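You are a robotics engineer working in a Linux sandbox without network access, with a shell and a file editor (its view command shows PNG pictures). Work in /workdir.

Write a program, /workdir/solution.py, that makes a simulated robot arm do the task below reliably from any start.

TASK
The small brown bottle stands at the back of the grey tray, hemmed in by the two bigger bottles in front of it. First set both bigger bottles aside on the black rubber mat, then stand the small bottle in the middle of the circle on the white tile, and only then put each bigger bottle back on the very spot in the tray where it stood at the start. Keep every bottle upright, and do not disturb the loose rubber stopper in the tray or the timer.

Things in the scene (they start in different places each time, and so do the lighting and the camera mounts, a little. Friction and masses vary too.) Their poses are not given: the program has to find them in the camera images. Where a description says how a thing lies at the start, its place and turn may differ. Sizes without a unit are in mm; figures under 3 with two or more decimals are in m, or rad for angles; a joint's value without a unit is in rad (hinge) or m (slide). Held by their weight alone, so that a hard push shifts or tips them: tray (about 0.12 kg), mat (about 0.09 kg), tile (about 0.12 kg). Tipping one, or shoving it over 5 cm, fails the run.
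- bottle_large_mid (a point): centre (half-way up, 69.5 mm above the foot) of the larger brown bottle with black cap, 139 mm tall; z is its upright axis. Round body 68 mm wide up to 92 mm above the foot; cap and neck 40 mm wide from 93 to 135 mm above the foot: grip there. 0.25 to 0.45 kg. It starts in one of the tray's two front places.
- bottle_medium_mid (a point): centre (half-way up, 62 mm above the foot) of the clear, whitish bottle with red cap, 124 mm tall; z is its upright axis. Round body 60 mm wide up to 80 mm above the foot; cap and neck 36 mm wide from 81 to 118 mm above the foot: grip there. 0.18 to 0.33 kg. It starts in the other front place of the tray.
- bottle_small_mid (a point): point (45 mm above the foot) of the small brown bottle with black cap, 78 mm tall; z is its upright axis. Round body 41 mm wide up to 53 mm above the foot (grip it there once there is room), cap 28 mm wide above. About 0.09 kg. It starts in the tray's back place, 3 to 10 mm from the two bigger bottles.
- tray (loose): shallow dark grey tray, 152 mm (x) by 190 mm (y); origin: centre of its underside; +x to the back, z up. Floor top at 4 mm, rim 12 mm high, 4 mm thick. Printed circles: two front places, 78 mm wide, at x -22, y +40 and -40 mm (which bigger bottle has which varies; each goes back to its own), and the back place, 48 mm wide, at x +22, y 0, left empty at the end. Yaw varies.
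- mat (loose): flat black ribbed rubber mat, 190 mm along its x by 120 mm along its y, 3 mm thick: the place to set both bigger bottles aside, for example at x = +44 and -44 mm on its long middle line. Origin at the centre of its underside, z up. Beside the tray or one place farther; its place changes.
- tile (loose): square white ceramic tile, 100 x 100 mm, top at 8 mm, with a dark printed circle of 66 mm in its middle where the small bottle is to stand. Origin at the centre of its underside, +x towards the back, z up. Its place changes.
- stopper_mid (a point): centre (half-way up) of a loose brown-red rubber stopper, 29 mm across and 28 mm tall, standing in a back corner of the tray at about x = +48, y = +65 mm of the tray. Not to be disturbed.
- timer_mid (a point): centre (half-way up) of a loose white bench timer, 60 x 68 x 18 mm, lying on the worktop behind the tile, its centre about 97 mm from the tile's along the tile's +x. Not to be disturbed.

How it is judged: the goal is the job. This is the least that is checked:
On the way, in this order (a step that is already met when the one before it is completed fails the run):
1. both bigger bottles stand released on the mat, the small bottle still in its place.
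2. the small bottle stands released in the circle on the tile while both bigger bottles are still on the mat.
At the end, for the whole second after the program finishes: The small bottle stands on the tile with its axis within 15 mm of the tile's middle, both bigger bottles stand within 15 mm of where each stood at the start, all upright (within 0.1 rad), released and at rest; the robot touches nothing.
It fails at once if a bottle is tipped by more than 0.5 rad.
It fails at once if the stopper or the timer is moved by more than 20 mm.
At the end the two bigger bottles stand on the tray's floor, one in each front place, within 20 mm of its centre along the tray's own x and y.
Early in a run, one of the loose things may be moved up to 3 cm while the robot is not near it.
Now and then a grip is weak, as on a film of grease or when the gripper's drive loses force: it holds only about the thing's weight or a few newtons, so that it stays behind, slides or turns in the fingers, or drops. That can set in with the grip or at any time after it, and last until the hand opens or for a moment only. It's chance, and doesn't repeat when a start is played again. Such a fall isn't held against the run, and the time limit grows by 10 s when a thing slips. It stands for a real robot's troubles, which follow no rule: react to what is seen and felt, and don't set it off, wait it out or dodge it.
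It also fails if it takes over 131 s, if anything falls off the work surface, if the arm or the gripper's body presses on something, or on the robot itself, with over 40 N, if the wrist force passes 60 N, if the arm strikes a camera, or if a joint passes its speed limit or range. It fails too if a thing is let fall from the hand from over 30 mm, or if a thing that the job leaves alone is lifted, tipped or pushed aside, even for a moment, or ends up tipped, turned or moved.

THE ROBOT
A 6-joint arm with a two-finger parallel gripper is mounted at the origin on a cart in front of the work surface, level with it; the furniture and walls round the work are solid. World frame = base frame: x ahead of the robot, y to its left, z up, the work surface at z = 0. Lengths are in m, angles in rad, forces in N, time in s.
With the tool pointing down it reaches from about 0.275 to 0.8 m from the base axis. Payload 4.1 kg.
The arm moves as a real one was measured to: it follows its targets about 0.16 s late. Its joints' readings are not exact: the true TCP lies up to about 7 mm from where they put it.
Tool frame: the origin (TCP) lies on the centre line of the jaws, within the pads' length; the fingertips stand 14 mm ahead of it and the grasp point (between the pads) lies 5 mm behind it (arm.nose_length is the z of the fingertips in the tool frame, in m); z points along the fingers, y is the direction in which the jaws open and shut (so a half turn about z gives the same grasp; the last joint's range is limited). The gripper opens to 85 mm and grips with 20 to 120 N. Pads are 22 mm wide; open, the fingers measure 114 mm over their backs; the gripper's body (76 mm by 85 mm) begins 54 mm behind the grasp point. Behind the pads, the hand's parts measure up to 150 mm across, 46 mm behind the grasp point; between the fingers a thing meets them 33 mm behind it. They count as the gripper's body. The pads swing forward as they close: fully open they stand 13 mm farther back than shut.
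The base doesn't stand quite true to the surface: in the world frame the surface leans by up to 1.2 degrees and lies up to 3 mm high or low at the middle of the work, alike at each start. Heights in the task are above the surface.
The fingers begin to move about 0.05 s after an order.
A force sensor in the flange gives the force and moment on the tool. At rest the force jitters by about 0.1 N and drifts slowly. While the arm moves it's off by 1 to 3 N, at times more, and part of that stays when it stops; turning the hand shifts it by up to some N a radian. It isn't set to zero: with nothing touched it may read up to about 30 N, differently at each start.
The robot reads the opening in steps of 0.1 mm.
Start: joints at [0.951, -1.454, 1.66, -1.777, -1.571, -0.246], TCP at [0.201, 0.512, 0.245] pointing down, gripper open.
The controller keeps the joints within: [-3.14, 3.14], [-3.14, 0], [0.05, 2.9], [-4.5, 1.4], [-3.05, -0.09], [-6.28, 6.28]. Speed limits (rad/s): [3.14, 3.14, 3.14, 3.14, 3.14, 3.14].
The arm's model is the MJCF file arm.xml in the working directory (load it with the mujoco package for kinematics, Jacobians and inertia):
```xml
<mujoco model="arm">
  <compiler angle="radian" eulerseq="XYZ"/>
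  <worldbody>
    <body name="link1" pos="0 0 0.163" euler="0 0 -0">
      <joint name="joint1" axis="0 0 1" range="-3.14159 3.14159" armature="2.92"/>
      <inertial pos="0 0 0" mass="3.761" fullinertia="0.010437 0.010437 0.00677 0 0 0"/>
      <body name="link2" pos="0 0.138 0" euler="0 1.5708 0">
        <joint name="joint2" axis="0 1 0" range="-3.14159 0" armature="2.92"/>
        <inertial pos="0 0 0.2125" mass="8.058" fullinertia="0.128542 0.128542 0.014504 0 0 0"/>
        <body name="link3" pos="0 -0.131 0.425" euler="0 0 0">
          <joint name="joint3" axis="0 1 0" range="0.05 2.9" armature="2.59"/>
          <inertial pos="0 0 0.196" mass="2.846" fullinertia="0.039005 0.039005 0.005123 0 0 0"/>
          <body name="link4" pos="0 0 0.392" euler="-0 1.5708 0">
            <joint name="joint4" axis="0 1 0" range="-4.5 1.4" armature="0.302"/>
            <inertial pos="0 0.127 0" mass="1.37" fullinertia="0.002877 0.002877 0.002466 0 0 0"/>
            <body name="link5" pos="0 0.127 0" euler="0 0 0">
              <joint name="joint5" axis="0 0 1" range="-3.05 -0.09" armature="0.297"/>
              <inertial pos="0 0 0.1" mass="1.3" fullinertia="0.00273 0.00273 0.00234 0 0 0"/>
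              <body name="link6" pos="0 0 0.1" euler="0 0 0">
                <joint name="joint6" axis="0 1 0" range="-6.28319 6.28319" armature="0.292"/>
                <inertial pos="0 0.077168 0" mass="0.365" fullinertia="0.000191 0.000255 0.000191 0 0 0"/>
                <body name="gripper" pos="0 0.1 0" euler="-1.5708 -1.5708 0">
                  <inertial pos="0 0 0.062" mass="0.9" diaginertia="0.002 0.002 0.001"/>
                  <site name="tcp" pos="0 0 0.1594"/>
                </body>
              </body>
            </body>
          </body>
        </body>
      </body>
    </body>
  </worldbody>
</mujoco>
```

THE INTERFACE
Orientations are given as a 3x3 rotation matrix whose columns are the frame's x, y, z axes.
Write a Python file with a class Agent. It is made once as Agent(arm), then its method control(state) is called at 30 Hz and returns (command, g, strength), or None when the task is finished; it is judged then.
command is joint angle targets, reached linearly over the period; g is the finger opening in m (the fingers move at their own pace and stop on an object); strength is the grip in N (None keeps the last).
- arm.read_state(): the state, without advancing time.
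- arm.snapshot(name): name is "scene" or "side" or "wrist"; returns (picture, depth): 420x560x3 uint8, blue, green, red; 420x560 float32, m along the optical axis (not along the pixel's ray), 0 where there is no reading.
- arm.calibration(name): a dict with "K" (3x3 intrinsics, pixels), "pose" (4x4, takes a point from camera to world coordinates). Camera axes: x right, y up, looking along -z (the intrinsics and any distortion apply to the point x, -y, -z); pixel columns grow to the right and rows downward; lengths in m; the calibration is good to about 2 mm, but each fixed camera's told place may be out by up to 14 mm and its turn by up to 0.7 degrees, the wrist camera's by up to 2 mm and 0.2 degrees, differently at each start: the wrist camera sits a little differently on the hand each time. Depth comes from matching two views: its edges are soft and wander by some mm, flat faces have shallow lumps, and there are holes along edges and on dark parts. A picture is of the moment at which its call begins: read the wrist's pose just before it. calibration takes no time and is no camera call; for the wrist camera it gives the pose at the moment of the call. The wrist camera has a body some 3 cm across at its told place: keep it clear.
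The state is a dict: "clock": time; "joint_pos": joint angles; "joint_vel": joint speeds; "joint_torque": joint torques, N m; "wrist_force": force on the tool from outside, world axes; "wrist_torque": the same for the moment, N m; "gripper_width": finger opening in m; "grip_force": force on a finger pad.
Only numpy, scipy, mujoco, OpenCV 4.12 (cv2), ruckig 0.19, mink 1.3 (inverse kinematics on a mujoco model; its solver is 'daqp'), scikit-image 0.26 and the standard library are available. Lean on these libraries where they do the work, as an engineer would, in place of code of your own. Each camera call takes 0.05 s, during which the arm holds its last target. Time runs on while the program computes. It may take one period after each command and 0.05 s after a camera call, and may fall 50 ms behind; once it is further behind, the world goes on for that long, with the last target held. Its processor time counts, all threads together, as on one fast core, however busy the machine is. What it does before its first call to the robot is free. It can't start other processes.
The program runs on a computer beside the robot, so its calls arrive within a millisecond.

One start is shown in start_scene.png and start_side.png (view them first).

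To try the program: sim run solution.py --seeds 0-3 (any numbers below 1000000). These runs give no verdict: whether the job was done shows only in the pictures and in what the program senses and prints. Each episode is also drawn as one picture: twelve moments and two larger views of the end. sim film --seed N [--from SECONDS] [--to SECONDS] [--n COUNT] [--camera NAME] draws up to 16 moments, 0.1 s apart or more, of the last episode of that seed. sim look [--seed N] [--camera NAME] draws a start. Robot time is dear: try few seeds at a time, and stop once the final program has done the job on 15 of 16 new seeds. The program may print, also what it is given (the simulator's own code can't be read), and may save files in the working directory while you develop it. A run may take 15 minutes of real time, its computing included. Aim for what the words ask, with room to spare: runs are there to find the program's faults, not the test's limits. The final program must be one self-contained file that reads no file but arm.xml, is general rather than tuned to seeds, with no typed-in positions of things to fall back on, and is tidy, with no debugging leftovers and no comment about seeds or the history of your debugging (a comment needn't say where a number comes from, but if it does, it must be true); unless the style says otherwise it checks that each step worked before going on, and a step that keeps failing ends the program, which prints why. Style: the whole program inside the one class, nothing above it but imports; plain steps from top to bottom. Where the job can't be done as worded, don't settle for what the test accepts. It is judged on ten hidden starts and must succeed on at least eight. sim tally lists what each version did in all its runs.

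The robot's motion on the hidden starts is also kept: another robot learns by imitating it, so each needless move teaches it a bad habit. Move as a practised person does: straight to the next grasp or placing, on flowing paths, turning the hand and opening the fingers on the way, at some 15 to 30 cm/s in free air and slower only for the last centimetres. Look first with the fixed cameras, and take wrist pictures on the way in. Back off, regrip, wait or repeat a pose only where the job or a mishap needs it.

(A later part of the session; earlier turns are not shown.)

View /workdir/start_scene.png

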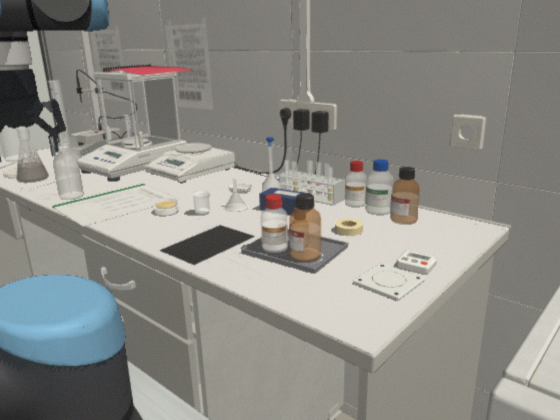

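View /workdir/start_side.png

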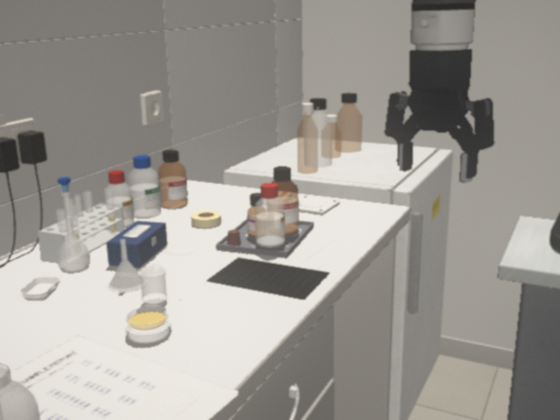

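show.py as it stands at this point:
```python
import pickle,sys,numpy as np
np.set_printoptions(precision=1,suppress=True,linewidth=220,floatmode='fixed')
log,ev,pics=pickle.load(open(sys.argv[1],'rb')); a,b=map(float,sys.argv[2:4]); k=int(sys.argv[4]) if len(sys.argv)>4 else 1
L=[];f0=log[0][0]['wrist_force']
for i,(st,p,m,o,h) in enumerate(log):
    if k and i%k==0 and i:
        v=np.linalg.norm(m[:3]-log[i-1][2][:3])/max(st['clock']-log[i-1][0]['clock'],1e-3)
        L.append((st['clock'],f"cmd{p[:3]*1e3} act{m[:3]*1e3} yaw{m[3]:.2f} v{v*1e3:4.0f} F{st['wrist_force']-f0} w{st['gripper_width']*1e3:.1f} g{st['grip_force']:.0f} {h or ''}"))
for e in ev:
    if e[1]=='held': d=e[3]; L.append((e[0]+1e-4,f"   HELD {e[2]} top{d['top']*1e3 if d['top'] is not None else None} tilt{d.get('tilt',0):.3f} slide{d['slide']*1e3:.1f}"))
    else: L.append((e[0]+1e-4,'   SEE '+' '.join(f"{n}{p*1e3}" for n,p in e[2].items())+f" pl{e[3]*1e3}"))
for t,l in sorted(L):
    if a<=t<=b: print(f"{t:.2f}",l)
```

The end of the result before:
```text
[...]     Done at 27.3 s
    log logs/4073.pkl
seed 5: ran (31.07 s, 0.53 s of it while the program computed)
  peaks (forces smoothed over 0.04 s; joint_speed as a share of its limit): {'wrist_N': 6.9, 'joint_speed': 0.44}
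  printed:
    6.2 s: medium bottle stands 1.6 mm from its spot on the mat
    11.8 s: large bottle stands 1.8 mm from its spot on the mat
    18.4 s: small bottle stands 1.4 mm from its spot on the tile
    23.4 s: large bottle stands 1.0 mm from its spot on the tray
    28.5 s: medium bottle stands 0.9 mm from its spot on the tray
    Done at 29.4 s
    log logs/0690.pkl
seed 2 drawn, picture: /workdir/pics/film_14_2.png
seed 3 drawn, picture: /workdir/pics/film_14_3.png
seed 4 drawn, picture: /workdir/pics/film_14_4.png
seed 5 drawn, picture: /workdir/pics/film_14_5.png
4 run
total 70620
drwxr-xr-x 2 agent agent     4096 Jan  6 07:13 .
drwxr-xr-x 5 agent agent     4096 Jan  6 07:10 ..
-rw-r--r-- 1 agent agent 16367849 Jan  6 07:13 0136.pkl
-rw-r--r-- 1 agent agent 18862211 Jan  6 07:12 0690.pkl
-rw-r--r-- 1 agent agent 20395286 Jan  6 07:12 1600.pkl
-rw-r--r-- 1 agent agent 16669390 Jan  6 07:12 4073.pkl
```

```bash
cd /workdir; python show.py logs/0136.pkl 0 6.6 1 | cut -c1-230
```

```bash
cd /workdir; python show.py logs/0690.pkl 11.5 19 2 | cut -c1-200; for f in logs/*; do python show.py $f 0 99 0 | grep HELD | awk '{printf "%s ", $NF} END{print ""}' | sed 's/slide//g'; python show.py $f 0 99 0 | grep -o "tilt[-0-9.]*" | sed s/tilt// | sort -n | sed -n '1p;$p'; done
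```

```text
0.47 cmd[201.2 511.7 250.2] act[200.8 512.0 250.3] yaw1.20 v   0 F[ 0.2 -0.2 -0.0] w85.4 g0 
0.50 cmd[202.1 511.0 250.1] act[200.8 512.0 250.3] yaw1.20 v   0 F[-0.2  0.0 -0.3] w84.0 g0 
0.53 cmd[203.8 509.8 249.7] act[200.9 512.0 250.3] yaw1.20 v   2 F[ 0.1 -0.0  0.3] w79.9 g0 
0.57 cmd[206.1 508.1 249.3] act[201.0 511.9 250.3] yaw1.20 v   4 F[-0.3  0.0  0.1] w75.5 g0 
0.60 cmd[209.1 505.9 248.7] act[201.3 511.7 250.2] yaw1.20 v  12 F[-0.3  0.3 -0.3] w70.9 g0 
0.63 cmd[212.9 503.1 248.0] act[201.9 511.2 250.1] yaw1.20 v  25 F[ 0.1  1.3 -0.1] w66.2 g0 
0.67 cmd[217.3 499.9 247.2] act[203.0 510.4 249.9] yaw1.20 v  41 F[-0.2  1.1 -0.4] w62.6 g0 
0.70 cmd[222.5 496.1 246.2] act[204.7 509.2 249.6] yaw1.20 v  62 F[ 0.2  1.3 -0.0] w62.1 g0 
0.73 cmd[228.4 491.8 245.1] act[206.9 507.5 249.1] yaw1.20 v  84 F[-0.8 -0.3 -0.1] w62.0 g0 
0.77 cmd[234.9 487.0 243.9] act[209.8 505.5 248.6] yaw1.20 v 107 F[-0.8 -0.5 -0.4] w62.0 g0 
0.80 cmd[241.9 481.8 242.5] act[213.3 502.9 248.0] yaw1.20 v 132 F[-1.2  0.5  0.9] w62.0 g0 
0.83 cmd[249.1 476.6 241.2] act[217.5 499.9 247.2] yaw1.20 v 158 F[-1.4 -0.6  0.6] w62.0 g0 
0.87 cmd[256.2 471.4 239.8] act[222.4 496.4 246.3] yaw1.20 v 183 F[-0.6 -0.4  0.2] w62.0 g0 
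0.90 cmd[263.3 466.2 238.5] act[227.9 492.4 245.2] yaw1.20 v 206 F[-0.6 -0.3  0.2] w62.0 g0 
0.93 cmd[270.4 460.9 237.1] act[234.0 488.0 244.1] yaw1.20 v 225 F[-1.2 -0.8 -0.2] w62.0 g0 
0.97 cmd[277.6 455.6 235.8] act[240.3 483.4 242.9] yaw1.20 v 239 F[-0.9  0.1  1.8] w62.0 g0 
1.00 cmd[284.7 450.4 234.4] act[247.0 478.6 241.6] yaw1.20 v 249 F[-0.5  0.6  0.8] w62.0 g0 
1.03 cmd[291.9 445.1 233.1] act[253.8 473.7 240.4] yaw1.20 v 256 F[ 0.3 -0.3  0.9] w62.0 g0 
1.07 cmd[299.1 439.9 231.7] act[260.7 468.6 239.1] yaw1.20 v 260 F[-0.5 -0.9  1.0] w62.0 g0 
1.10 cmd[306.2 434.6 230.4] act[267.7 463.5 237.7] yaw1.20 v 264 F[-0.2 -0.5  0.2] w62.0 g0 
1.13 cmd[313.4 429.3 229.0] act[274.8 458.3 236.4] yaw1.20 v 266 F[ 0.1 -1.7  1.1] w62.0 g0 
1.17 cmd[320.6 424.1 227.7] act[281.9 453.1 235.1] yaw1.20 v 266 F[-0.7 -0.7  0.5] w62.0 g0 
1.20 cmd[327.7 418.8 226.3] act[289.0 447.9 233.7] yaw1.20 v 268 F[-1.2  0.2 -0.2] w62.0 g0 
1.23 cmd[334.9 413.6 224.9] act[296.1 442.7 232.4] yaw1.20 v 269 F[-1.2 -0.3  0.6] w62.0 g0 
1.27 cmd[342.1 408.3 223.6] act[303.3 437.4 231.0] yaw1.20 v 268 F[-1.2 -0.5 -0.5] w62.0 g0 
1.30 cmd[349.2 403.0 222.2] act[310.4 432.2 229.7] yaw1.20 v 269 F[-0.2 -1.4 -0.3] w62.0 g0 
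1.33 cmd[356.4 397.8 220.9] act[317.6 427.0 228.3] yaw1.20 v 270 F[ 0.2 -1.1 -1.6] w62.0 g0 
1.37 cmd[363.6 392.5 219.5] act[324.7 421.7 227.0] yaw1.20 v 269 F[-0.2 -0.8 -1.5] w62.0 g0 
1.40 cmd[370.7 387.3 218.2] act[331.9 416.5 225.7] yaw1.20 v 270 F[ 0.7 -0.9 -1.3] w62.0 g0 
1.43 cmd[377.9 382.0 216.8] act[339.1 411.2 224.3] yaw1.20 v 270 F[ 0.6 -1.0 -1.4] w62.0 g0 
1.47 cmd[385.1 376.7 215.5] act[346.2 405.9 222.9] yaw1.20 v 269 F[ 0.6 -0.1 -1.3] w62.0 g0 
1.50 cmd[392.2 371.5 214.1] act[353.4 400.7 221.5] yaw1.20 v 270 F[ 0.5 -1.0 -1.0] w62.0 g0 
1.53 cmd[404.8 362.3 211.7] act[360.5 395.4 220.1] yaw1.20 v 270 F[ 0.4  0.2 -1.7] w62.0 g0 
1.57 cmd[417.4 353.0 209.5] act[367.7 390.2 218.8] yaw1.20 v 269 F[-1.0  0.5  0.1] w62.0 g0 
1.57    SEE mat[ 603.7  361.3 -164.1] pl[-1.7 -5.3  4.6]
1.65 cmd[424.9 347.3 208.4] act[386.4 376.5 215.3] yaw1.20 v 281 F[ 1.5 -1.4 -0.3] w62.0 g0 
1.68 cmd[432.6 341.4 207.5] act[392.8 371.7 214.0] yaw1.20 v 245 F[-1.3  0.1 -0.8] w62.0 g0 
1.72 cmd[440.5 335.0 206.6] act[399.6 366.7 212.8] yaw1.20 v 256 F[-0.4 -0.1 -1.4] w62.0 g0 
1.75 cmd[448.3 328.3 205.6] act[406.8 361.3 211.6] yaw1.20 v 272 F[-0.3 -1.4 -0.9] w62.0 g0 
1.78 cmd[455.9 321.5 204.4] act[414.3 355.8 210.4] yaw1.20 v 281 F[-0.3  0.7 -1.1] w62.0 g0 
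1.82 cmd[463.2 314.7 203.1] act[421.9 350.0 209.3] yaw1.20 v 287 F[ 0.5  1.0 -1.7] w62.0 g0 
1.85 cmd[470.5 308.1 201.8] act[429.5 344.0 208.3] yaw1.20 v 295 F[ 0.1  0.3 -0.8] w62.0 g0 
1.88 cmd[483.2 297.3 199.5] act[437.2 337.8 207.2] yaw1.20 v 299 F[0.1 0.1 1.1] w62.0 g0 
1.92 cmd[496.1 287.5 197.1] act[444.8 331.3 206.0] yaw1.20 v 300 F[-0.8 -0.2  1.5] w62.0 g0 
1.92    SEE tray[632.2 168.9 109.3] mat[ 605.7  361.7 -158.2] medium[604.5 206.8   3.6] pl[-0.9 -5.2  3.7]
2.00 cmd[503.7 282.1 195.5] act[464.3 314.6 202.9] yaw1.20 v 311 F[ 0.6 -0.4 -0.8] w62.0 g0 
2.03 cmd[511.4 276.6 194.0] act[471.0 308.8 201.7] yaw1.20 v 267 F[-0.8  0.5 -0.3] w62.0 g0 
2.07 cmd[519.0 271.1 192.6] act[477.9 303.0 200.5] yaw1.20 v 272 F[ 0.2 -0.8 -0.9] w62.0 g0 
2.10 cmd[526.3 265.6 191.2] act[485.3 297.2 199.2] yaw1.20 v 285 F[-0.0 -0.1 -0.6] w62.0 g0 
2.13 cmd[533.6 260.2 189.9] act[492.8 291.4 197.8] yaw1.20 v 288 F[-0.3  0.3 -0.3] w62.0 g0 
2.17 cmd[540.8 254.7 188.6] act[500.4 285.7 196.3] yaw1.20 v 288 F[-0.4 -0.4  0.2] w62.0 g0 
2.20 cmd[548.1 249.3 187.3] act[508.0 280.0 194.9] yaw1.20 v 286 F[-0.8  0.6 -0.8] w62.0 g0 
2.23 cmd[560.7 239.9 184.9] act[515.4 274.4 193.5] yaw1.20 v 284 F[-0.7  1.1 -0.7] w62.0 g0 
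2.27 cmd[573.2 230.8 182.1] act[522.9 268.9 192.1] yaw1.20 v 280 F[ 1.0 -0.5 -0.3] w62.0 g0 
2.27    SEE tray[634.9 169.5 114.8] mat[ 606.6  362.2 -157.8] medium[606.3 207.0   3.5] small[653.3 172.3   3.4] pl[-2.0 -5.8  4.0]
2.35 cmd[580.1 226.2 180.2] act[542.0 254.6 188.6] yaw1.20 v 290 F[ 2.0 -0.8 -0.3] w62.0 g0 
2.38 cmd[586.2 222.1 178.2] act[548.5 249.6 187.3] yaw1.20 v 250 F[-1.9 -0.3  0.1] w62.0 g0 
2.42 cmd[591.4 218.6 175.9] act[555.4 244.6 185.9] yaw1.20 v 256 F[-1.6  0.5  0.4] w62.0 g0 
2.45 cmd[595.4 215.8 173.3] act[562.4 239.5 184.5] yaw1.20 v 265 F[-0.3 -0.2 -0.3] w62.0 g0 
2.48 cmd[598.3 213.7 170.4] act[569.3 234.6 182.8] yaw1.20 v 260 F[ 0.3 -0.6 -0.2] w62.0 g0 
2.52 cmd[600.4 212.1 167.4] act[575.8 230.0 180.9] yaw1.20 v 245 F[ 0.6 -0.6  0.2] w62.0 g0 
2.55 cmd[602.1 210.9 164.1] act[581.7 225.8 178.8] yaw1.20 v 224 F[-0.2 -0.9  0.5] w62.0 g0 
2.58 cmd[604.3 209.3 157.0] act[586.7 222.2 176.4] yaw1.20 v 199 F[ 0.5 -0.6  0.4] w62.0 g0 
2.62 cmd[605.9 208.4 147.3] act[590.9 219.1 173.9] yaw1.20 v 175 F[ 0.7 -0.8  0.6] w62.0 g0 
2.62    SEE tray[634.0 169.5 106.7] mat[ 606.8  362.4 -145.7] medium[607.2 207.2   3.7] small[653.7 172.4   3.4] pl[-2.2 -5.7  3.7]
2.70 cmd[606.6 208.2 141.1] act[598.6 213.5 165.8] yaw1.20 v 149 F[ 0.5 -1.5  0.1] w62.0 g0 
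2.73 cmd[607.1 208.0 135.1] act[600.5 212.1 162.5] yaw1.20 v 123 F[ 1.7 -0.1 -0.0] w62.0 g0 
2.77 cmd[607.3 207.9 129.6] act[602.3 210.9 158.6] yaw1.20 v 132 F[0.4 0.5 0.2] w62.0 g0 
2.80 cmd[607.4 207.9 124.9] act[603.7 210.1 154.0] yaw1.20 v 149 F[-0.2 -0.5 -0.2] w62.0 g0 
2.83 cmd[607.4 207.9 121.0] act[604.9 209.4 148.7] yaw1.20 v 162 F[-1.0  0.2 -0.8] w62.0 g0 
2.87 cmd[607.4 207.9 118.1] act[605.7 208.9 143.3] yaw1.20 v 165 F[-0.4 -0.1 -0.1] w62.0 g0 
2.90 cmd[607.4 207.8 116.0] act[606.3 208.6 137.9] yaw1.20 v 162 F[-0.5  0.6 -1.1] w62.0 g0 
2.93 cmd[607.4 207.8 114.7] act[606.6 208.3 132.9] yaw1.20 v 151 F[-0.1  0.4 -1.3] w62.0 g0 
2.97 cmd[607.4 207.8 114.1] act[606.9 208.1 128.4] yaw1.20 v 135 F[ 0.2 -0.9 -0.3] w62.0 g0 
3.00 cmd[607.4 207.8 113.6] act[607.0 208.0 124.6] yaw1.20 v 115 F[ 0.4 -0.9  0.0] w62.0 g0 
3.03 cmd[607.4 207.8 112.9] act[607.1 207.9 121.6] yaw1.20 v  92 F[ 0.3 -1.0 -0.4] w62.0 g0 
3.07 cmd[607.4 207.8 111.8] act[607.1 207.9 119.1] yaw1.20 v  74 F[-0.2 -0.5 -0.5] w62.0 g0 
3.10 cmd[607.4 207.8 110.5] act[607.2 207.9 117.3] yaw1.20 v  56 F[ 0.2 -0.4 -0.7] w62.0 g0 
3.13 cmd[607.4 207.8 109.5] act[607.3 207.9 115.9] yaw1.20 v  42 F[ 0.3 -0.3  0.3] w62.0 g0 
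3.17 cmd[607.4 207.8 109.0] act[607.3 207.8 114.6] yaw1.20 v  38 F[ 0.6 -0.1  0.2] w62.0 g0 
3.20 cmd[607.4 207.8 108.9] act[607.4 207.8 113.4] yaw1.20 v  36 F[ 0.0 -0.7  0.5] w62.0 g0 
3.23 cmd[607.4 207.8 108.9] act[607.4 207.8 112.3] yaw1.20 v  34 F[ 0.3 -1.4  0.2] w62.0 g0 
3.27 cmd[607.4 207.8 108.9] act[607.4 207.8 111.3] yaw1.20 v  30 F[ 0.1 -0.8  0.3] w62.0 g0 
3.30 cmd[607.4 207.8 108.9] act[607.4 207.8 110.5] yaw1.20 v  24 F[ 0.6 -0.9  0.3] w62.0 g0 
3.33 cmd[607.4 207.8 108.9] act[607.4 207.8 109.9] yaw1.20 v  17 F[ 0.6 -0.6  0.4] w60.6 g0 
3.37 cmd[607.4 207.8 108.9] act[607.4 207.8 109.6] yaw1.20 v  11 F[ 0.8 -0.4  0.3] w56.2 g0 
3.40 cmd[607.4 207.8 108.9] act[607.4 207.8 109.3] yaw1.20 v   8 F[ 0.8 -0.6  0.2] w51.3 g0 
3.43 cmd[607.4 207.8 108.9] act[607.4 207.8 109.2] yaw1.20 v   5 F[ 0.9 -0.5  0.2] w46.4 g0 
3.47 cmd[607.4 207.8 108.9] act[607.4 207.8 109.1] yaw1.20 v   3 F[ 0.8 -0.7  0.3] w41.3 g0 
3.50 cmd[607.4 207.8 108.9] act[607.4 207.8 109.0] yaw1.20 v   2 F[ 2.4 -1.5  1.9] w36.3 g1 
3.53 cmd[607.4 207.8 108.9] act[607.6 207.8 109.2] yaw1.20 v  10 F[ 2.0 -0.3  3.6] w34.8 g60 
3.57 cmd[607.4 207.8 108.9] act[607.6 207.8 109.2] yaw1.20 v   1 F[ 1.0 -1.1  3.9] w34.8 g60 medium
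3.57    HELD True top[  0.2   0.0 -19.5] tilt-0.004 slide0.0
3.65 cmd[607.4 207.8 109.4] act[607.6 207.8 109.2] yaw1.20 v   0 F[ 0.9 -1.2  3.7] w34.8 g60 medium
3.68 cmd[607.4 207.9 110.5] act[607.6 207.8 109.2] yaw1.20 v   0 F[ 0.8 -1.3  4.0] w34.8 g60 medium
3.72 cmd[607.4 207.9 112.2] act[607.6 207.8 109.2] yaw1.20 v   1 F[ 1.0 -1.3  2.8] w34.8 g60 medium
3.75 cmd[607.4 208.0 114.3] act[607.5 207.8 109.3] yaw1.20 v   3 F[ 1.2 -0.9  0.3] w34.8 g60 medium
3.78 cmd[607.3 208.1 116.8] act[607.4 207.8 109.4] yaw1.20 v   7 F[ 0.2 -0.4 -2.2] w34.8 g60 medium
3.82 cmd[607.3 208.4 119.5] act[607.2 207.9 109.9] yaw1.20 v  15 F[ 0.1 -0.4 -2.0] w34.8 g60 medium
3.85 cmd[606.9 209.7 124.7] act[607.2 207.9 110.9] yaw1.20 v  30 F[ 0.2 -0.2 -1.6] w34.8 g60 medium
3.88 cmd[606.0 213.2 128.9] act[607.1 208.0 112.4] yaw1.20 v  43 F[ 0.1 -0.2 -2.2] w34.8 g60 medium
3.88    HELD True top[  0.4   0.0 -19.5] tilt0.004 slide0.1
3.88    SEE tray[636.0 170.1 117.9] mat[ 607.3  363.3 -150.2] small[654.7 172.9   3.5] pl[-2.1 -5.2  3.5]
3.97 cmd[605.2 216.1 130.1] act[607.0 208.6 117.9] yaw1.20 v  67 F[ 0.3 -0.4 -2.1] w34.8 g60 medium
4.00 cmd[604.2 219.5 130.9] act[607.0 209.1 120.2] yaw1.20 v  70 F[ 1.1 -0.6 -2.6] w34.8 g60 medium
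4.03 cmd[603.1 223.7 131.2] act[606.7 210.1 122.4] yaw1.20 v  73 F[ 1.5 -1.9 -3.3] w34.8 g60 medium
4.07 cmd[601.8 228.6 131.4] act[606.3 211.6 124.6] yaw1.20 v  81 F[ 1.8 -1.6 -2.5] w34.8 g60 medium
4.10 cmd[600.3 234.1 131.4] act[605.8 213.7 126.4] yaw1.20 v  86 F[ 1.0 -1.9 -2.0] w34.8 g60 medium
4.13 cmd[598.7 240.2 131.4] act[605.1 216.4 127.9] yaw1.20 v  95 F[-0.2 -1.8 -1.7] w34.8 g60 medium
4.17 cmd[596.8 247.0 131.4] act[604.2 219.8 129.0] yaw1.20 v 107 F[-1.6 -1.2 -1.8] w34.8 g60 medium
4.20 cmd[593.2 260.6 131.3] act[603.2 223.7 129.7] yaw1.20 v 125 F[-0.6 -0.7 -1.4] w34.8 g60 medium
4.23 cmd[589.2 275.5 131.3] act[602.0 228.3 130.2] yaw1.20 v 143 F[ 0.1 -1.1 -1.8] w34.8 g60 medium
4.23    HELD True top[  0.3   0.0 -19.5] tilt-0.002 slide0.1
4.23    SEE tray[636.1 170.3 116.6] mat[ 607.2  363.2 -149.8] pl[-1.7 -5.0  3.3]
4.32 cmd[586.9 284.3 131.3] act[597.9 243.5 130.8] yaw1.20 v 188 F[ 0.2  1.4 -2.2] w34.8 g60 medium
4.35 cmd[584.5 293.0 131.3] act[596.3 249.5 130.9] yaw1.20 v 188 F[ 0.3 -2.0 -2.6] w34.8 g60 medium
4.38 cmd[582.2 301.8 131.3] act[594.5 256.3 131.0] yaw1.20 v 212 F[ 0.2 -1.8 -2.3] w34.8 g60 medium
4.42 cmd[579.9 310.4 131.2] act[592.5 264.1 131.0] yaw1.20 v 239 F[-1.0 -1.6 -2.4] w34.8 g60 medium
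4.45 cmd[577.6 318.8 131.2] act[590.3 272.3 131.0] yaw1.20 v 254 F[ 0.5  0.6 -2.5] w34.8 g60 medium
4.48 cmd[575.6 326.4 131.2] act[588.1 280.7 131.0] yaw1.20 v 262 F[-0.8 -0.1 -1.8] w34.8 g60 medium
4.52 cmd[573.8 333.1 131.2] act[585.9 289.2 131.0] yaw1.20 v 264 F[-1.1 -0.2 -0.4] w34.8 g60 medium
4.55 cmd[571.1 343.0 131.1] act[583.6 297.7 131.0] yaw1.20 v 264 F[ 0.2  0.1 -2.5] w34.8 g60 medium
4.58 cmd[568.7 351.8 131.2] act[581.4 306.0 131.0] yaw1.20 v 258 F[-0.3  0.2 -2.2] w34.8 g60 medium
4.58    HELD True top[  0.2   0.0 -19.5] tilt-0.004 slide0.0
4.58    SEE tray[635.8 171.2 101.8] mat[ 606.9  363.5 -149.9] pl[-1.1 -5.3  3.5]
4.67 cmd[567.2 356.8 131.1] act[576.1 325.4 131.0] yaw1.20 v 241 F[-0.0  2.1 -1.4] w34.8 g60 medium
4.70 cmd[565.9 361.4 130.3] act[574.4 331.5 131.0] yaw1.20 v 190 F[ 0.5 -1.4 -1.6] w34.8 g60 medium
4.73 cmd[564.9 365.1 128.8] act[572.8 337.2 130.9] yaw1.20 v 179 F[ 1.4 -0.4 -1.2] w34.8 g60 medium
4.77 cmd[564.3 367.4 126.5] act[571.2 342.8 130.9] yaw1.20 v 175 F[ 0.9  0.1 -2.6] w34.8 g60 medium
4.80 cmd[564.0 368.6 124.4] act[569.7 348.2 130.7] yaw1.20 v 168 F[ 0.6  0.6 -2.3] w34.8 g60 medium
4.83 cmd[563.8 369.3 122.5] act[568.4 353.2 130.2] yaw1.20 v 155 F[ 0.7  0.9 -1.5] w34.8 g60 medium
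4.87 cmd[563.7 369.7 120.7] act[567.1 357.5 129.2] yaw1.20 v 136 F[ 0.2  0.5 -1.8] w34.8 g60 medium
4.90 cmd[563.6 370.1 117.0] act[566.1 361.0 127.9] yaw1.20 v 116 F[-0.3  0.2 -2.3] w34.8 g60 medium
4.93 cmd[563.3 370.5 113.7] act[565.3 363.6 126.4] yaw1.20 v  96 F[-0.8  0.3 -2.3] w34.8 g60 medium
4.93    HELD True top[  0.3   0.0 -19.5] tilt-0.003 slide0.1
4.93    SEE mat[ 605.9  363.9 -151.3] pl[-1.4 -5.9  4.2]
5.02 cmd[562.9 370.7 112.6] act[564.1 367.6 121.7] yaw1.20 v  75 F[-0.3  1.0 -3.7] w34.8 g60 medium
5.05 cmd[562.6 370.8 112.0] act[563.8 368.5 119.9] yaw1.20 v  59 F[-0.6 -0.1 -2.4] w34.8 g60 medium
5.08 cmd[562.5 370.8 111.6] act[563.6 369.1 118.2] yaw1.20 v  55 F[ 0.6 -0.2 -3.1] w34.8 g60 medium
5.12 cmd[562.5 370.8 111.0] act[563.4 369.6 116.5] yaw1.20 v  53 F[ 0.0 -0.9 -3.1] w34.8 g60 medium
5.15 cmd[562.4 370.8 110.1] act[563.1 369.9 115.1] yaw1.20 v  47 F[-0.2 -0.9 -2.7] w34.8 g60 medium
5.18 cmd[562.4 370.8 109.3] act[562.9 370.2 113.8] yaw1.20 v  38 F[ 0.1 -0.6 -2.9] w34.8 g60 medium
5.22 cmd[562.4 370.8 108.9] act[562.7 370.4 112.8] yaw1.20 v  31 F[-0.6 -0.7 -2.5] w34.8 g60 medium
5.25 cmd[562.4 370.8 108.8] act[562.6 370.5 112.0] yaw1.20 v  27 F[-0.1 -0.3 -2.0] w34.8 g60 medium
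5.28 cmd[562.4 370.8 108.8] act[562.5 370.6 111.1] yaw1.20 v  25 F[-0.3 -0.5 -1.8] w34.8 g60 medium
5.32 cmd[562.4 370.8 108.8] act[562.4 370.7 110.4] yaw1.20 v  22 F[ 0.2  0.0 -2.8] w34.8 g60 medium
5.35 cmd[562.4 370.8 108.8] act[562.4 370.7 109.8] yaw1.20 v  18 F[-0.5 -0.2 -2.0] w34.8 g60 
5.38 cmd[562.4 370.8 108.8] act[562.3 370.7 109.3] yaw1.20 v  13 F[-0.6 -0.2 -2.5] w34.8 g60 
5.42 cmd[562.4 370.8 108.8] act[562.3 370.7 109.0] yaw1.20 v   9 F[-1.0  0.1 -1.1] w36.2 g2 
5.45 cmd[562.4 370.8 108.8] act[562.4 370.8 109.0] yaw1.20 v   3 F[-0.2 -0.3  0.6] w40.7 g0 
5.48 cmd[562.4 370.8 108.8] act[562.4 370.8 108.9] yaw1.20 v   2 F[-0.6  0.4  0.6] w45.6 g0 
5.52 cmd[562.4 370.8 108.9] act[562.4 370.8 108.9] yaw1.20 v   1 F[-0.7 -0.1  1.0] w50.5 g0 
5.60 cmd[562.4 370.8 109.3] act[562.4 370.8 108.9] yaw1.20 v   1 F[-0.5 -0.0  0.6] w61.5 g0 
5.63 cmd[562.4 370.8 110.5] act[562.4 370.8 108.8] yaw1.20 v   0 F[-0.8 -0.2  0.7] w62.0 g0 
5.67 cmd[562.4 370.8 112.5] act[562.4 370.8 108.9] yaw1.20 v   0 F[-0.5 -0.4  0.4] w62.0 g0 
5.70 cmd[562.4 370.8 115.4] act[562.4 370.8 109.0] yaw1.20 v   4 F[-0.3 -0.3  0.7] w62.0 g0 
5.73 cmd[562.4 370.8 119.3] act[562.4 370.8 109.3] yaw1.20 v  11 F[-0.2 -0.5  0.3] w62.0 g0 
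5.77 cmd[562.5 370.8 124.0] act[562.3 370.8 110.1] yaw1.20 v  23 F[-0.3 -1.0  0.4] w62.0 g0 
5.80 cmd[562.5 370.7 129.6] act[562.3 370.8 111.4] yaw1.20 v  40 F[-0.1 -0.4 -0.3] w62.0 g0 
5.83 cmd[562.5 370.5 136.0] act[562.3 370.7 113.4] yaw1.20 v  60 F[-0.1 -0.2 -0.3] w62.0 g0 
5.87 cmd[562.6 370.1 143.2] act[562.3 370.7 116.2] yaw1.20 v  83 F[-0.3 -1.7 -0.9] w62.0 g0 
5.90 cmd[562.8 369.2 150.6] act[562.3 370.7 119.8] yaw1.20 v 107 F[-0.3 -0.2 -1.0] w62.0 g0 
5.93 cmd[563.7 365.4 162.6] act[562.4 370.6 124.1] yaw1.20 v 131 F[-0.8 -1.4 -1.8] w62.0 g0 
5.97 cmd[565.3 358.6 170.4] act[562.5 370.5 129.3] yaw1.20 v 155 F[-0.7  0.5 -1.0] w62.0 g0 
5.97    SEE mat[ 605.9  363.9 -151.6] medium[562.8 370.5   2.6] pl[-1.6 -5.3  4.2]
6.05 cmd[566.2 354.4 172.9] act[563.1 368.7 145.4] yaw1.20 v 195 F[-1.4  0.1  2.3] w62.0 g0 
6.08 cmd[567.1 350.4 174.5] act[563.6 367.5 151.3] yaw1.20 v 182 F[-0.9  1.3  0.2] w63.4 g0 
6.12 cmd[568.1 346.5 175.7] act[564.0 365.4 156.7] yaw1.20 v 172 F[-0.6  0.4  0.4] w65.7 g0 
6.15 cmd[569.0 342.2 176.8] act[564.7 362.5 161.5] yaw1.20 v 170 F[0.0 1.3 0.4] w65.9 g0 
6.18 cmd[570.2 337.4 177.7] act[565.5 359.2 165.6] yaw1.20 v 159 F[-0.3  1.1  0.5] w66.0 g0 
6.22 cmd[571.5 331.7 178.6] act[566.3 355.7 168.9] yaw1.20 v 147 F[ 0.6 -0.3  0.7] w66.0 g0 
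6.25 cmd[573.0 325.1 179.4] act[567.1 351.8 171.4] yaw1.20 v 141 F[ 0.3 -0.9  0.3] w66.0 g0 
6.28 cmd[576.1 311.5 180.9] act[568.0 347.7 173.4] yaw1.20 v 140 F[-0.2 -0.4 -0.3] w66.0 g0 
6.32 cmd[579.5 296.4 182.5] act[569.0 343.2 175.0] yaw1.20 v 147 F[0.2 0.2 0.2] w66.0 g0 
6.32    SEE tray[632.9 170.5 115.0] mat[ 606.0  363.9 -151.6] medium[563.1 369.3   2.7] pl[-1.6 -5.4  3.9]
6.40 cmd[581.4 287.6 183.3] act[572.5 328.3 178.2] yaw1.20 v 187 F[-0.3 -1.7  0.2] w66.0 g0 
6.43 cmd[583.2 278.7 184.2] act[573.9 322.4 179.2] yaw1.20 v 186 F[-0.2  1.3 -0.3] w66.0 g0 
6.47 cmd[584.9 269.9 185.1] act[575.4 315.6 180.1] yaw1.20 v 211 F[-0.2  1.8  0.2] w66.0 g0 
6.50 cmd[586.7 261.1 186.0] act[577.2 307.8 181.0] yaw1.20 v 240 F[-0.4 -0.4 -0.0] w66.0 g0 
6.53 cmd[588.6 252.4 186.9] act[579.0 299.6 182.0] yaw1.20 v 255 F[ 2.5 -0.4  0.3] w66.0 g0 
6.57 cmd[590.5 243.6 187.8] act[580.8 291.1 182.9] yaw1.20 v 261 F[ 1.1  0.4 -0.9] w66.0 g0 
6.60 cmd[592.4 234.8 188.6] act[582.7 282.5 183.8] yaw1.20 v 266 F[-0.9 -1.4 -0.6] w66.0 g0
```

```text
11.51 cmd[579.9 260.7 121.3] act[579.8 260.3 125.0] yaw0.35 v  32 F[ 2.0 -0.4 -2.9] w38.4 g60 large
11.57 cmd[579.9 260.7 121.3] act[579.8 260.5 123.2] yaw0.35 v  26 F[ 2.5 -0.2 -2.9] w38.4 g60 large
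11.64 cmd[579.9 260.7 121.3] act[579.7 260.6 122.0] yaw0.35 v  16 F[ 2.1 -0.0 -2.1] w38.4 g60 
11.71 cmd[579.9 260.7 121.3] act[579.7 260.6 121.4] yaw0.35 v   8 F[ 1.8 -0.3 -0.8] w39.7 g1 
11.78 cmd[579.9 260.7 121.3] act[579.9 260.7 121.4] yaw0.35 v   2 F[ 1.8 -0.4  0.4] w49.1 g0 
11.84 cmd[579.9 260.7 121.3] act[579.9 260.7 121.3] yaw0.35 v   1 F[ 2.0 -0.3  0.5] w58.9 g0 
11.96 cmd[579.9 260.7 122.9] act[579.9 260.7 121.3] yaw0.35 v   0 F[ 1.8 -0.3  0.1] w66.0 g0 
12.03 cmd[579.9 260.7 127.9] act[579.9 260.7 121.4] yaw0.35 v   4 F[ 1.7 -0.3  0.1] w66.0 g0 
12.09 cmd[579.9 260.6 136.4] act[579.8 260.7 122.6] yaw0.35 v  23 F[ 2.4 -0.2 -0.6] w66.0 g0 
12.16 cmd[579.9 260.4 148.5] act[579.8 260.6 125.9] yaw0.35 v  60 F[ 2.0 -0.8 -0.6] w66.0 g0 
12.22 cmd[579.9 259.2 162.8] act[579.8 260.6 132.3] yaw0.35 v 107 F[ 3.4  0.1 -0.3] w66.0 g0 
12.29 cmd[579.7 255.0 176.0] act[579.9 260.4 141.8] yaw0.35 v 154 F[ 1.5 -0.0 -0.5] w66.0 g0 
12.36 cmd[579.3 247.0 183.5] act[580.0 259.4 153.8] yaw0.35 v 188 F[ 2.6  0.8 -0.3] w66.0 g0 
12.43 cmd[578.9 238.6 186.5] act[580.0 256.5 166.1] yaw0.35 v 188 F[2.8 0.1 0.5] w67.0 g0 
12.49 cmd[578.2 224.3 188.2] act[579.8 251.0 175.7] yaw0.35 v 159 F[2.1 0.5 1.5] w67.0 g0 
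12.53    SEE mat[ 536.1  267.0 -157.4] tile[526.7 470.4 -34.5] large[579.5 259.1   2.5] pl[-5.0 -6.0  4.3]
12.61 cmd[577.2 203.6 188.6] act[579.0 236.5 184.6] yaw0.35 v 148 F[ 1.8 -1.0  0.8] w67.0 g0 
12.68 cmd[576.3 185.9 188.1] act[578.5 226.8 186.8] yaw0.35 v 163 F[ 2.6  0.3 -0.0] w67.0 g0 
12.74 cmd[575.5 168.0 186.4] act[577.9 213.2 187.8] yaw0.35 v 215 F[2.6 1.6 0.1] w67.0 g0 
12.81 cmd[574.6 150.3 183.2] act[577.3 197.3 187.9] yaw0.35 v 245 F[2.6 0.1 0.2] w67.0 g0 
12.88 cmd[573.2 119.8 175.7] act[576.6 180.3 186.9] yaw0.35 v 259 F[ 2.4  0.5 -0.4] w67.0 g0 
12.88    SEE tray[ 545.7   -8.0 -120.3] mat[ 536.3  266.8 -158.4] tile[526.7 468.7 -28.8] large[580.1 258.1   2.6] medium[495.1 272.0   2.8] pl[-4.9 -6.0  3.8]
12.99 cmd[572.3 102.4 171.0] act[575.1 149.7 182.3] yaw0.35 v 241 F[ 0.9  0.8 -0.1] w67.0 g0 
13.06 cmd[571.5  85.0 166.4] act[574.4 132.8 178.6] yaw0.35 v 267 F[2.2 0.5 0.2] w67.0 g0 
13.12 cmd[570.7  67.6 161.8] act[573.5 115.3 174.2] yaw0.35 v 273 F[ 2.1  0.3 -1.2] w67.0 g0 
13.19 cmd[569.5  43.8 155.5] act[572.7  97.7 169.7] yaw0.35 v 271 F[ 2.1  0.5 -1.2] w67.0 g0 
13.23    SEE tray[ 544.1   -8.1 -127.9] mat[ 536.7  265.8 -157.2] pl[-5.7 -6.3  3.9]
13.31 cmd[568.5  22.4 149.0] act[571.1  66.3 161.5] yaw0.35 v 282 F[ 2.5 -2.1 -1.6] w67.0 g0 
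13.38 cmd[568.0  11.1 144.4] act[570.4  50.5 157.2] yaw0.35 v 247 F[1.6 0.6 0.1] w67.0 g0 
13.44 cmd[567.6   3.8 139.7] act[569.6  34.8 152.6] yaw0.35 v 240 F[ 2.6 -0.6  0.7] w67.0 g0 
13.51 cmd[567.5   0.1 136.2] act[568.9  21.6 147.8] yaw0.35 v 200 F[ 2.0 -2.1  0.2] w67.0 g0 
13.57 cmd[567.6  -1.2 134.7] act[568.3  11.7 143.2] yaw0.35 v 151 F[ 1.5 -1.1  0.3] w67.0 g0 
13.58    SEE tray[ 545.6   -8.3 -135.9] mat[ 537.6  265.1 -156.3] small[568.6 -11.1   3.6] pl[-5.8 -6.3  3.6]
13.69 cmd[568.6  -2.6 133.7] act[567.6   2.5 137.3] yaw0.35 v  63 F[ 1.7 -1.6 -0.7] w67.0 g0 
13.76 cmd[569.2  -5.0 130.4] act[567.7   0.2 135.7] yaw0.35 v  36 F[ 2.8 -1.0 -0.2] w67.0 g0 
13.82 cmd[569.1  -7.7 123.4] act[568.3  -1.5 134.4] yaw0.35 v  36 F[ 2.7  0.2 -0.2] w67.0 g0 
13.89 cmd[568.9 -10.2 107.7] act[568.8  -3.6 131.7] yaw0.35 v  58 F[ 2.5 -0.2  1.1] w67.0 g0 
13.93    SEE tray[ 546.1   -8.3 -133.0] mat[ 538.0  264.8 -155.1] small[568.9 -11.2   3.6] pl[-6.4 -6.8  3.9]
14.01 cmd[569.2 -10.7  88.8] act[569.2  -7.6 119.8] yaw0.35 v 121 F[ 2.8 -0.1  0.1] w67.0 g0 
14.07 cmd[569.2 -10.8  77.5] act[569.4  -9.2 110.4] yaw0.35 v 154 F[ 1.6 -0.8  0.7] w67.0 g0 
14.14 cmd[569.2 -10.8  69.8] act[569.4 -10.1  98.3] yaw0.35 v 185 F[ 1.0 -0.4  0.6] w67.0 g0 
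14.21 cmd[569.2 -10.8  65.5] act[569.3 -10.5  86.6] yaw0.35 v 169 F[3.0 0.0 0.1] w67.0 g0 
14.28 cmd[569.2 -10.8  64.3] act[569.2 -10.6  77.2] yaw0.35 v 131 F[ 3.1 -0.6 -1.2] w67.0 g0 
14.34 cmd[569.2 -10.8  63.4] act[569.1 -10.7  70.7] yaw0.35 v  85 F[ 1.9 -0.6 -1.3] w67.0 g0 
14.41 cmd[569.2 -10.8  61.6] act[569.2 -10.8  67.1] yaw0.35 v  46 F[ 2.6 -0.6  0.2] w67.0 g0 
14.47 cmd[569.2 -10.8  60.9] act[569.2 -10.8  64.8] yaw0.35 v  32 F[ 2.1 -1.0 -0.0] w67.0 g0 
14.54 cmd[569.2 -10.8  60.9] act[569.2 -10.8  63.0] yaw0.35 v  25 F[ 2.0 -0.7  0.7] w67.0 g0 
14.61 cmd[569.2 -10.8  60.9] act[569.2 -10.8  61.9] yaw0.35 v  15 F[ 2.3  0.1 -0.4] w65.6 g0 
14.68 cmd[569.2 -10.8  60.9] act[569.2 -10.8  61.3] yaw0.35 v   7 F[ 2.0 -0.4 -0.2] w56.4 g0 
14.74 cmd[569.2 -10.8  60.9] act[569.2 -10.8  61.0] yaw0.35 v   3 F[ 2.1 -0.2 -0.1] w46.4 g0 
14.81 cmd[569.2 -10.8  60.9] act[569.5 -10.8  61.3] yaw0.35 v  13 F[ 2.1 -0.1  4.9] w38.7 g61 
14.84    HELD True top[  2.0   0.0 -32.5] tilt-0.004 slide0.0
14.93 cmd[569.2 -10.8  61.4] act[569.5 -10.8  61.3] yaw0.35 v   0 F[ 0.8 -0.1  7.1] w38.7 g60 small
14.99 cmd[569.3 -10.7  64.2] act[569.5 -10.8  61.4] yaw0.35 v   0 F[1.5 0.1 5.4] w38.7 g60 small
15.06 cmd[569.4 -10.6  68.8] act[569.3 -10.8  61.6] yaw0.35 v   7 F[ 1.5 -0.1 -1.1] w38.7 g60 small
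15.12 cmd[570.1  -9.9  76.8] act[569.1 -10.7  63.1] yaw0.35 v  31 F[ 1.6 -0.9 -1.4] w38.7 g60 small
15.16    HELD True top[  2.3   0.0 -32.4] tilt0.008 slide0.1
15.16    SEE tray[ 547.8   -6.4 -128.5] pl[-6.2 -6.5  3.8]
15.24 cmd[572.7  -7.1  85.9] act[569.5 -10.4  70.2] yaw0.35 v  67 F[ 1.3 -0.2  0.0] w38.7 g60 small
15.31 cmd[577.2  -2.5  92.9] act[570.1  -9.8  75.1] yaw0.35 v  79 F[ 2.0 -1.0 -2.3] w38.7 g60 small
15.38 cmd[583.7   4.3  99.5] act[571.9  -8.0  81.2] yaw0.35 v 105 F[ 2.0 -0.7 -1.8] w38.7 g60 small
15.44 cmd[591.9  13.3 102.9] act[575.3  -4.6  87.8] yaw0.35 v 129 F[ 1.4 -0.8 -1.6] w38.7 g60 small
15.51 cmd[610.5  35.0 103.2] act[580.5   0.7  94.2] yaw0.35 v 153 F[ 1.6 -1.3 -1.9] w38.7 g60 small
15.51    HELD True top[  2.4   0.0 -32.4] tilt0.001 slide0.1
15.51    SEE tray[ 547.8   -7.1 -123.8] pl[-6.0 -6.6  3.8]
15.62 cmd[621.6  49.1 103.1] act[594.0  15.2 101.0] yaw0.35 v 176 F[ 0.4 -2.6 -0.4] w38.7 g60 small
15.69 cmd[632.2  63.6 102.9] act[603.5  26.1 102.3] yaw0.35 v 231 F[ 2.5 -2.0 -1.6] w38.7 g60 small
15.76 cmd[642.2  78.6 102.5] act[614.1  39.1 102.9] yaw0.35 v 256 F[ 2.0 -0.3 -1.8] w38.7 g60 small
15.82 cmd[654.8  99.8 101.7] act[624.7  53.0 102.9] yaw0.35 v 264 F[ 2.6 -1.5 -0.7] w38.7 g60 small
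15.86    HELD True top[  2.1   0.0 -32.4] tilt0.003 slide0.1
15.86    SEE mat[ 538.0  266.1 -155.4] pl[-5.6 -6.2  3.8]
15.94 cmd[666.0 121.9 100.9] act[642.9  79.5 102.5] yaw0.35 v 280 F[ 3.0  1.1 -1.3] w38.7 g60 small
16.01 cmd[673.0 138.4 100.3] act[651.3  93.8 101.9] yaw0.35 v 254 F[ 1.4 -1.8 -0.9] w38.7 g60 small
16.07 cmd[678.9 155.4  99.7] act[659.9 109.6 101.4] yaw0.35 v 272 F[ 2.6 -1.2 -0.5] w38.7 g60 small
16.14 cmd[683.7 172.7  99.1] act[667.6 126.0 100.8] yaw0.35 v 271 F[ 2.2 -1.5 -0.4] w38.7 g60 small
16.21 cmd[688.7 203.7  98.1] act[674.2 142.7 100.2] yaw0.35 v 271 F[ 2.8 -1.2 -0.9] w38.7 g60 small
16.21    HELD True top[  2.1   0.0 -32.4] tilt-0.001 slide0.1
16.21    SEE mat[ 538.4  267.8 -157.3] pl[-5.7 -5.9  4.4]
16.32 cmd[689.6 221.6  97.7] act[683.1 173.1  99.0] yaw0.35 v 246 F[ 3.1 -2.3 -0.8] w38.7 g60 small
16.39 cmd[688.9 239.6  97.2] act[686.3 190.1  98.5] yaw0.35 v 266 F[ 3.3 -1.3 -0.6] w38.7 g60 small
16.46 cmd[686.6 257.4  96.6] act[688.3 208.1  98.0] yaw0.35 v 272 F[ 4.5 -0.4 -0.9] w38.7 g60 small
16.52 cmd[681.1 281.5  95.8] act[688.7 226.1  97.4] yaw0.35 v 271 F[ 2.5 -0.5 -0.8] w38.7 g60 small
16.56    HELD True top[  1.9   0.0 -32.4] tilt0.004 slide0.1
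16.56    SEE tile[527.4 470.2 -25.6] pl[-4.4 -5.7  4.0]
16.64 cmd[673.2 305.1  95.2] act[685.4 258.4  96.5] yaw0.35 v 281 F[1.7 2.3 0.7] w38.7 g60 small
16.71 cmd[665.9 322.0  94.6] act[682.0 274.6  95.9] yaw0.35 v 251 F[ 3.6 -1.2 -0.8] w38.7 g60 small
16.77 cmd[657.3 337.9  94.0] act[677.0 292.0  95.4] yaw0.35 v 275 F[ 1.3 -0.6 -0.7] w38.7 g60 small
16.84 cmd[647.7 353.1  93.5] act[670.7 309.2  94.8] yaw0.35 v 275 F[ 2.5 -0.0 -0.5] w38.7 g60 small
16.91 cmd[628.6 378.4  92.6] act[663.0 325.8  94.3] yaw0.35 v 273 F[ 3.3 -0.7 -1.2] w38.7 g60 small
16.91    HELD True top[  2.1   0.0 -32.3] tilt0.010 slide0.2
16.91    SEE tile[526.9 472.2 -27.6] pl[-4.2 -5.5  4.4]
17.02 cmd[616.3 393.0  92.4] act[646.8 353.2  93.3] yaw0.35 v 249 F[ 2.6 -0.9  1.0] w38.7 g60 small
17.09 cmd[603.9 406.6  91.8] act[636.6 367.5  92.8] yaw0.35 v 271 F[ 3.7 -0.3  0.5] w38.7 g60 small
17.16 cmd[590.9 419.2  91.2] act[625.1 382.2  92.5] yaw0.35 v 282 F[ 4.6 -0.7 -0.2] w38.7 g60 small
17.23 cmd[572.4 435.6  90.4] act[612.9 396.3  92.0] yaw0.35 v 279 F[ 3.6 -0.6 -1.2] w38.7 g60 small
17.26    HELD True top[  1.9   0.0 -32.4] tilt-0.003 slide0.1
17.26    SEE tile[525.3 472.4 -23.4] pl[-3.5 -5.7  4.2]
17.34 cmd[553.5 450.7  89.6] act[589.7 419.8  91.0] yaw0.35 v 286 F[0.9 0.7 0.6] w38.7 g60 small
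17.41 cmd[542.1 458.8  88.3] act[577.4 431.0  90.5] yaw0.35 v 251 F[ 3.1 -0.2  0.0] w38.7 g60 small
17.48 cmd[534.3 464.5  86.1] act[564.1 442.1  89.9] yaw0.35 v 259 F[ 2.0  0.4 -1.4] w38.7 g60 small
17.54 cmd[529.5 468.0  83.3] act[551.9 451.7  88.9] yaw0.35 v 222 F[ 1.4 -0.2 -0.3] w38.7 g60 small
17.61 cmd[524.8 471.0  76.3] act[542.1 459.0  87.2] yaw0.35 v 172 F[ 0.5  0.4 -1.0] w38.7 g60 small
17.61    HELD True top[  1.8   0.0 -32.4] tilt0.003 slide0.1
17.61    SEE tile[524.4 472.0 -28.6] pl[-3.8 -5.4  4.6]
17.73 cmd[523.5 471.2  72.5] act[531.1 466.9  82.6] yaw0.35 v  94 F[ 2.3 -0.7 -0.4] w38.7 g60 small
17.79 cmd[523.3 471.4  71.0] act[527.7 469.1  79.2] yaw0.35 v  79 F[ 2.0  0.1 -1.2] w38.7 g60 small
17.86 cmd[523.1 471.5  69.3] act[525.3 470.3  75.5] yaw0.35 v  63 F[ 1.8 -1.3 -2.6] w38.7 g60 small
17.93 cmd[523.0 471.6  66.7] act[524.1 470.9  72.8] yaw0.35 v  39 F[ 3.1 -0.8 -1.1] w38.7 g60 small
17.99 cmd[522.9 471.6  65.7] act[523.5 471.2  70.6] yaw0.35 v  34 F[ 3.6 -0.3 -1.3] w38.7 g60 small
18.06 cmd[522.9 471.6  65.7] act[523.2 471.4  68.4] yaw0.35 v  32 F[ 2.4 -0.8 -0.9] w38.7 g60 small
18.12 cmd[522.9 471.6  65.7] act[523.0 471.5  66.9] yaw0.35 v  20 F[ 2.4 -1.0 -0.9] w38.7 g60 small
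18.19 cmd[522.9 471.6  65.7] act[522.9 471.6  66.1] yaw0.35 v   9 F[ 1.7 -0.7 -0.3] w38.7 g60 
18.26 cmd[522.9 471.6  65.7] act[522.9 471.6  65.8] yaw0.35 v   3 F[ 1.9 -0.8  0.7] w44.6 g0 
18.32 cmd[522.9 471.6  65.7] act[522.9 471.6  65.7] yaw0.35 v   1 F[ 1.9 -1.0  0.3] w54.4 g0 
18.44 cmd[522.9 471.6  66.2] act[522.9 471.6  65.7] yaw0.35 v   0 F[ 1.9 -0.7  0.5] w66.9 g0 
18.51 cmd[522.9 471.6  69.4] act[522.9 471.6  65.7] yaw0.35 v   1 F[ 1.9 -1.2  0.3] w67.0 g0 
18.57 cmd[522.9 471.6  76.1] act[522.8 471.6  66.2] yaw0.35 v  11 F[ 2.2 -0.6  0.2] w67.0 g0 
18.64 cmd[522.9 471.6  86.4] act[522.8 471.6  68.3] yaw0.35 v  40 F[ 1.7 -0.5 -0.7] w67.0 g0 
18.71 cmd[522.9 471.5 100.3] act[522.8 471.5  73.0] yaw0.35 v  83 F[ 3.1  0.2 -1.1] w67.0 g0 
18.77 cmd[523.4 469.7 123.2] act[522.8 471.5  81.0] yaw0.35 v 132 F[ 3.2 -0.9 -0.9] w67.0 g0 
18.81    SEE tile[524.2 471.9 -35.3] small[523.8 470.5   7.5] pl[-3.9 -5.3  4.8]
18.89 cmd[525.7 461.2 142.3] act[523.2 471.0 103.6] yaw0.35 v 209 F[1.9 0.4 1.6] w67.0 g0 
18.96 cmd[528.2 452.2 149.7] act[523.8 469.3 117.4] yaw0.35 v 210 F[ 1.9  1.8 -0.7] w66.4 g0 
0.0 0.1 0.1 0.0 0.1 0.0 0.0 0.0 0.0 0.1 0.1 0.0 0.0 0.0 0.0 0.0 0.0 0.0 -0.0 -0.1 0.0 0.0 0.1 0.0 0.0 0.0 
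-0.010
0.012
0.0 0.0 0.0 0.0 0.0 0.0 0.0 0.0 0.1 0.1 0.1 0.1 0.0 0.1 0.1 0.1 0.1 0.1 0.2 0.1 0.1 0.0 0.0 -0.0 0.0 -0.0 -0.0 0.0 0.0 -0.0 0.0 -0.0 
-0.007
0.010
0.0 0.0 0.0 0.0 -0.0 0.0 0.0 0.0 0.0 0.0 -0.0 -0.1 -0.0 -0.0 -0.0 -0.0 0.0 0.1 0.0 0.0 0.0 0.0 0.0 0.0 0.0 -0.0 -0.0 0.1 0.0 0.0 0.0 -0.0 0.0 0.0 -0.1 -0.1 -0.1 -0.0 
-0.005
0.009
0.0 0.0 0.1 0.1 0.1 0.0 0.1 0.0 0.0 0.0 0.1 0.0 0.1 0.0 0.0 0.0 0.0 0.1 0.0 -0.0 -0.0 0.0 0.0 0.0 0.1 0.0 0.0 
-0.001
0.014
```

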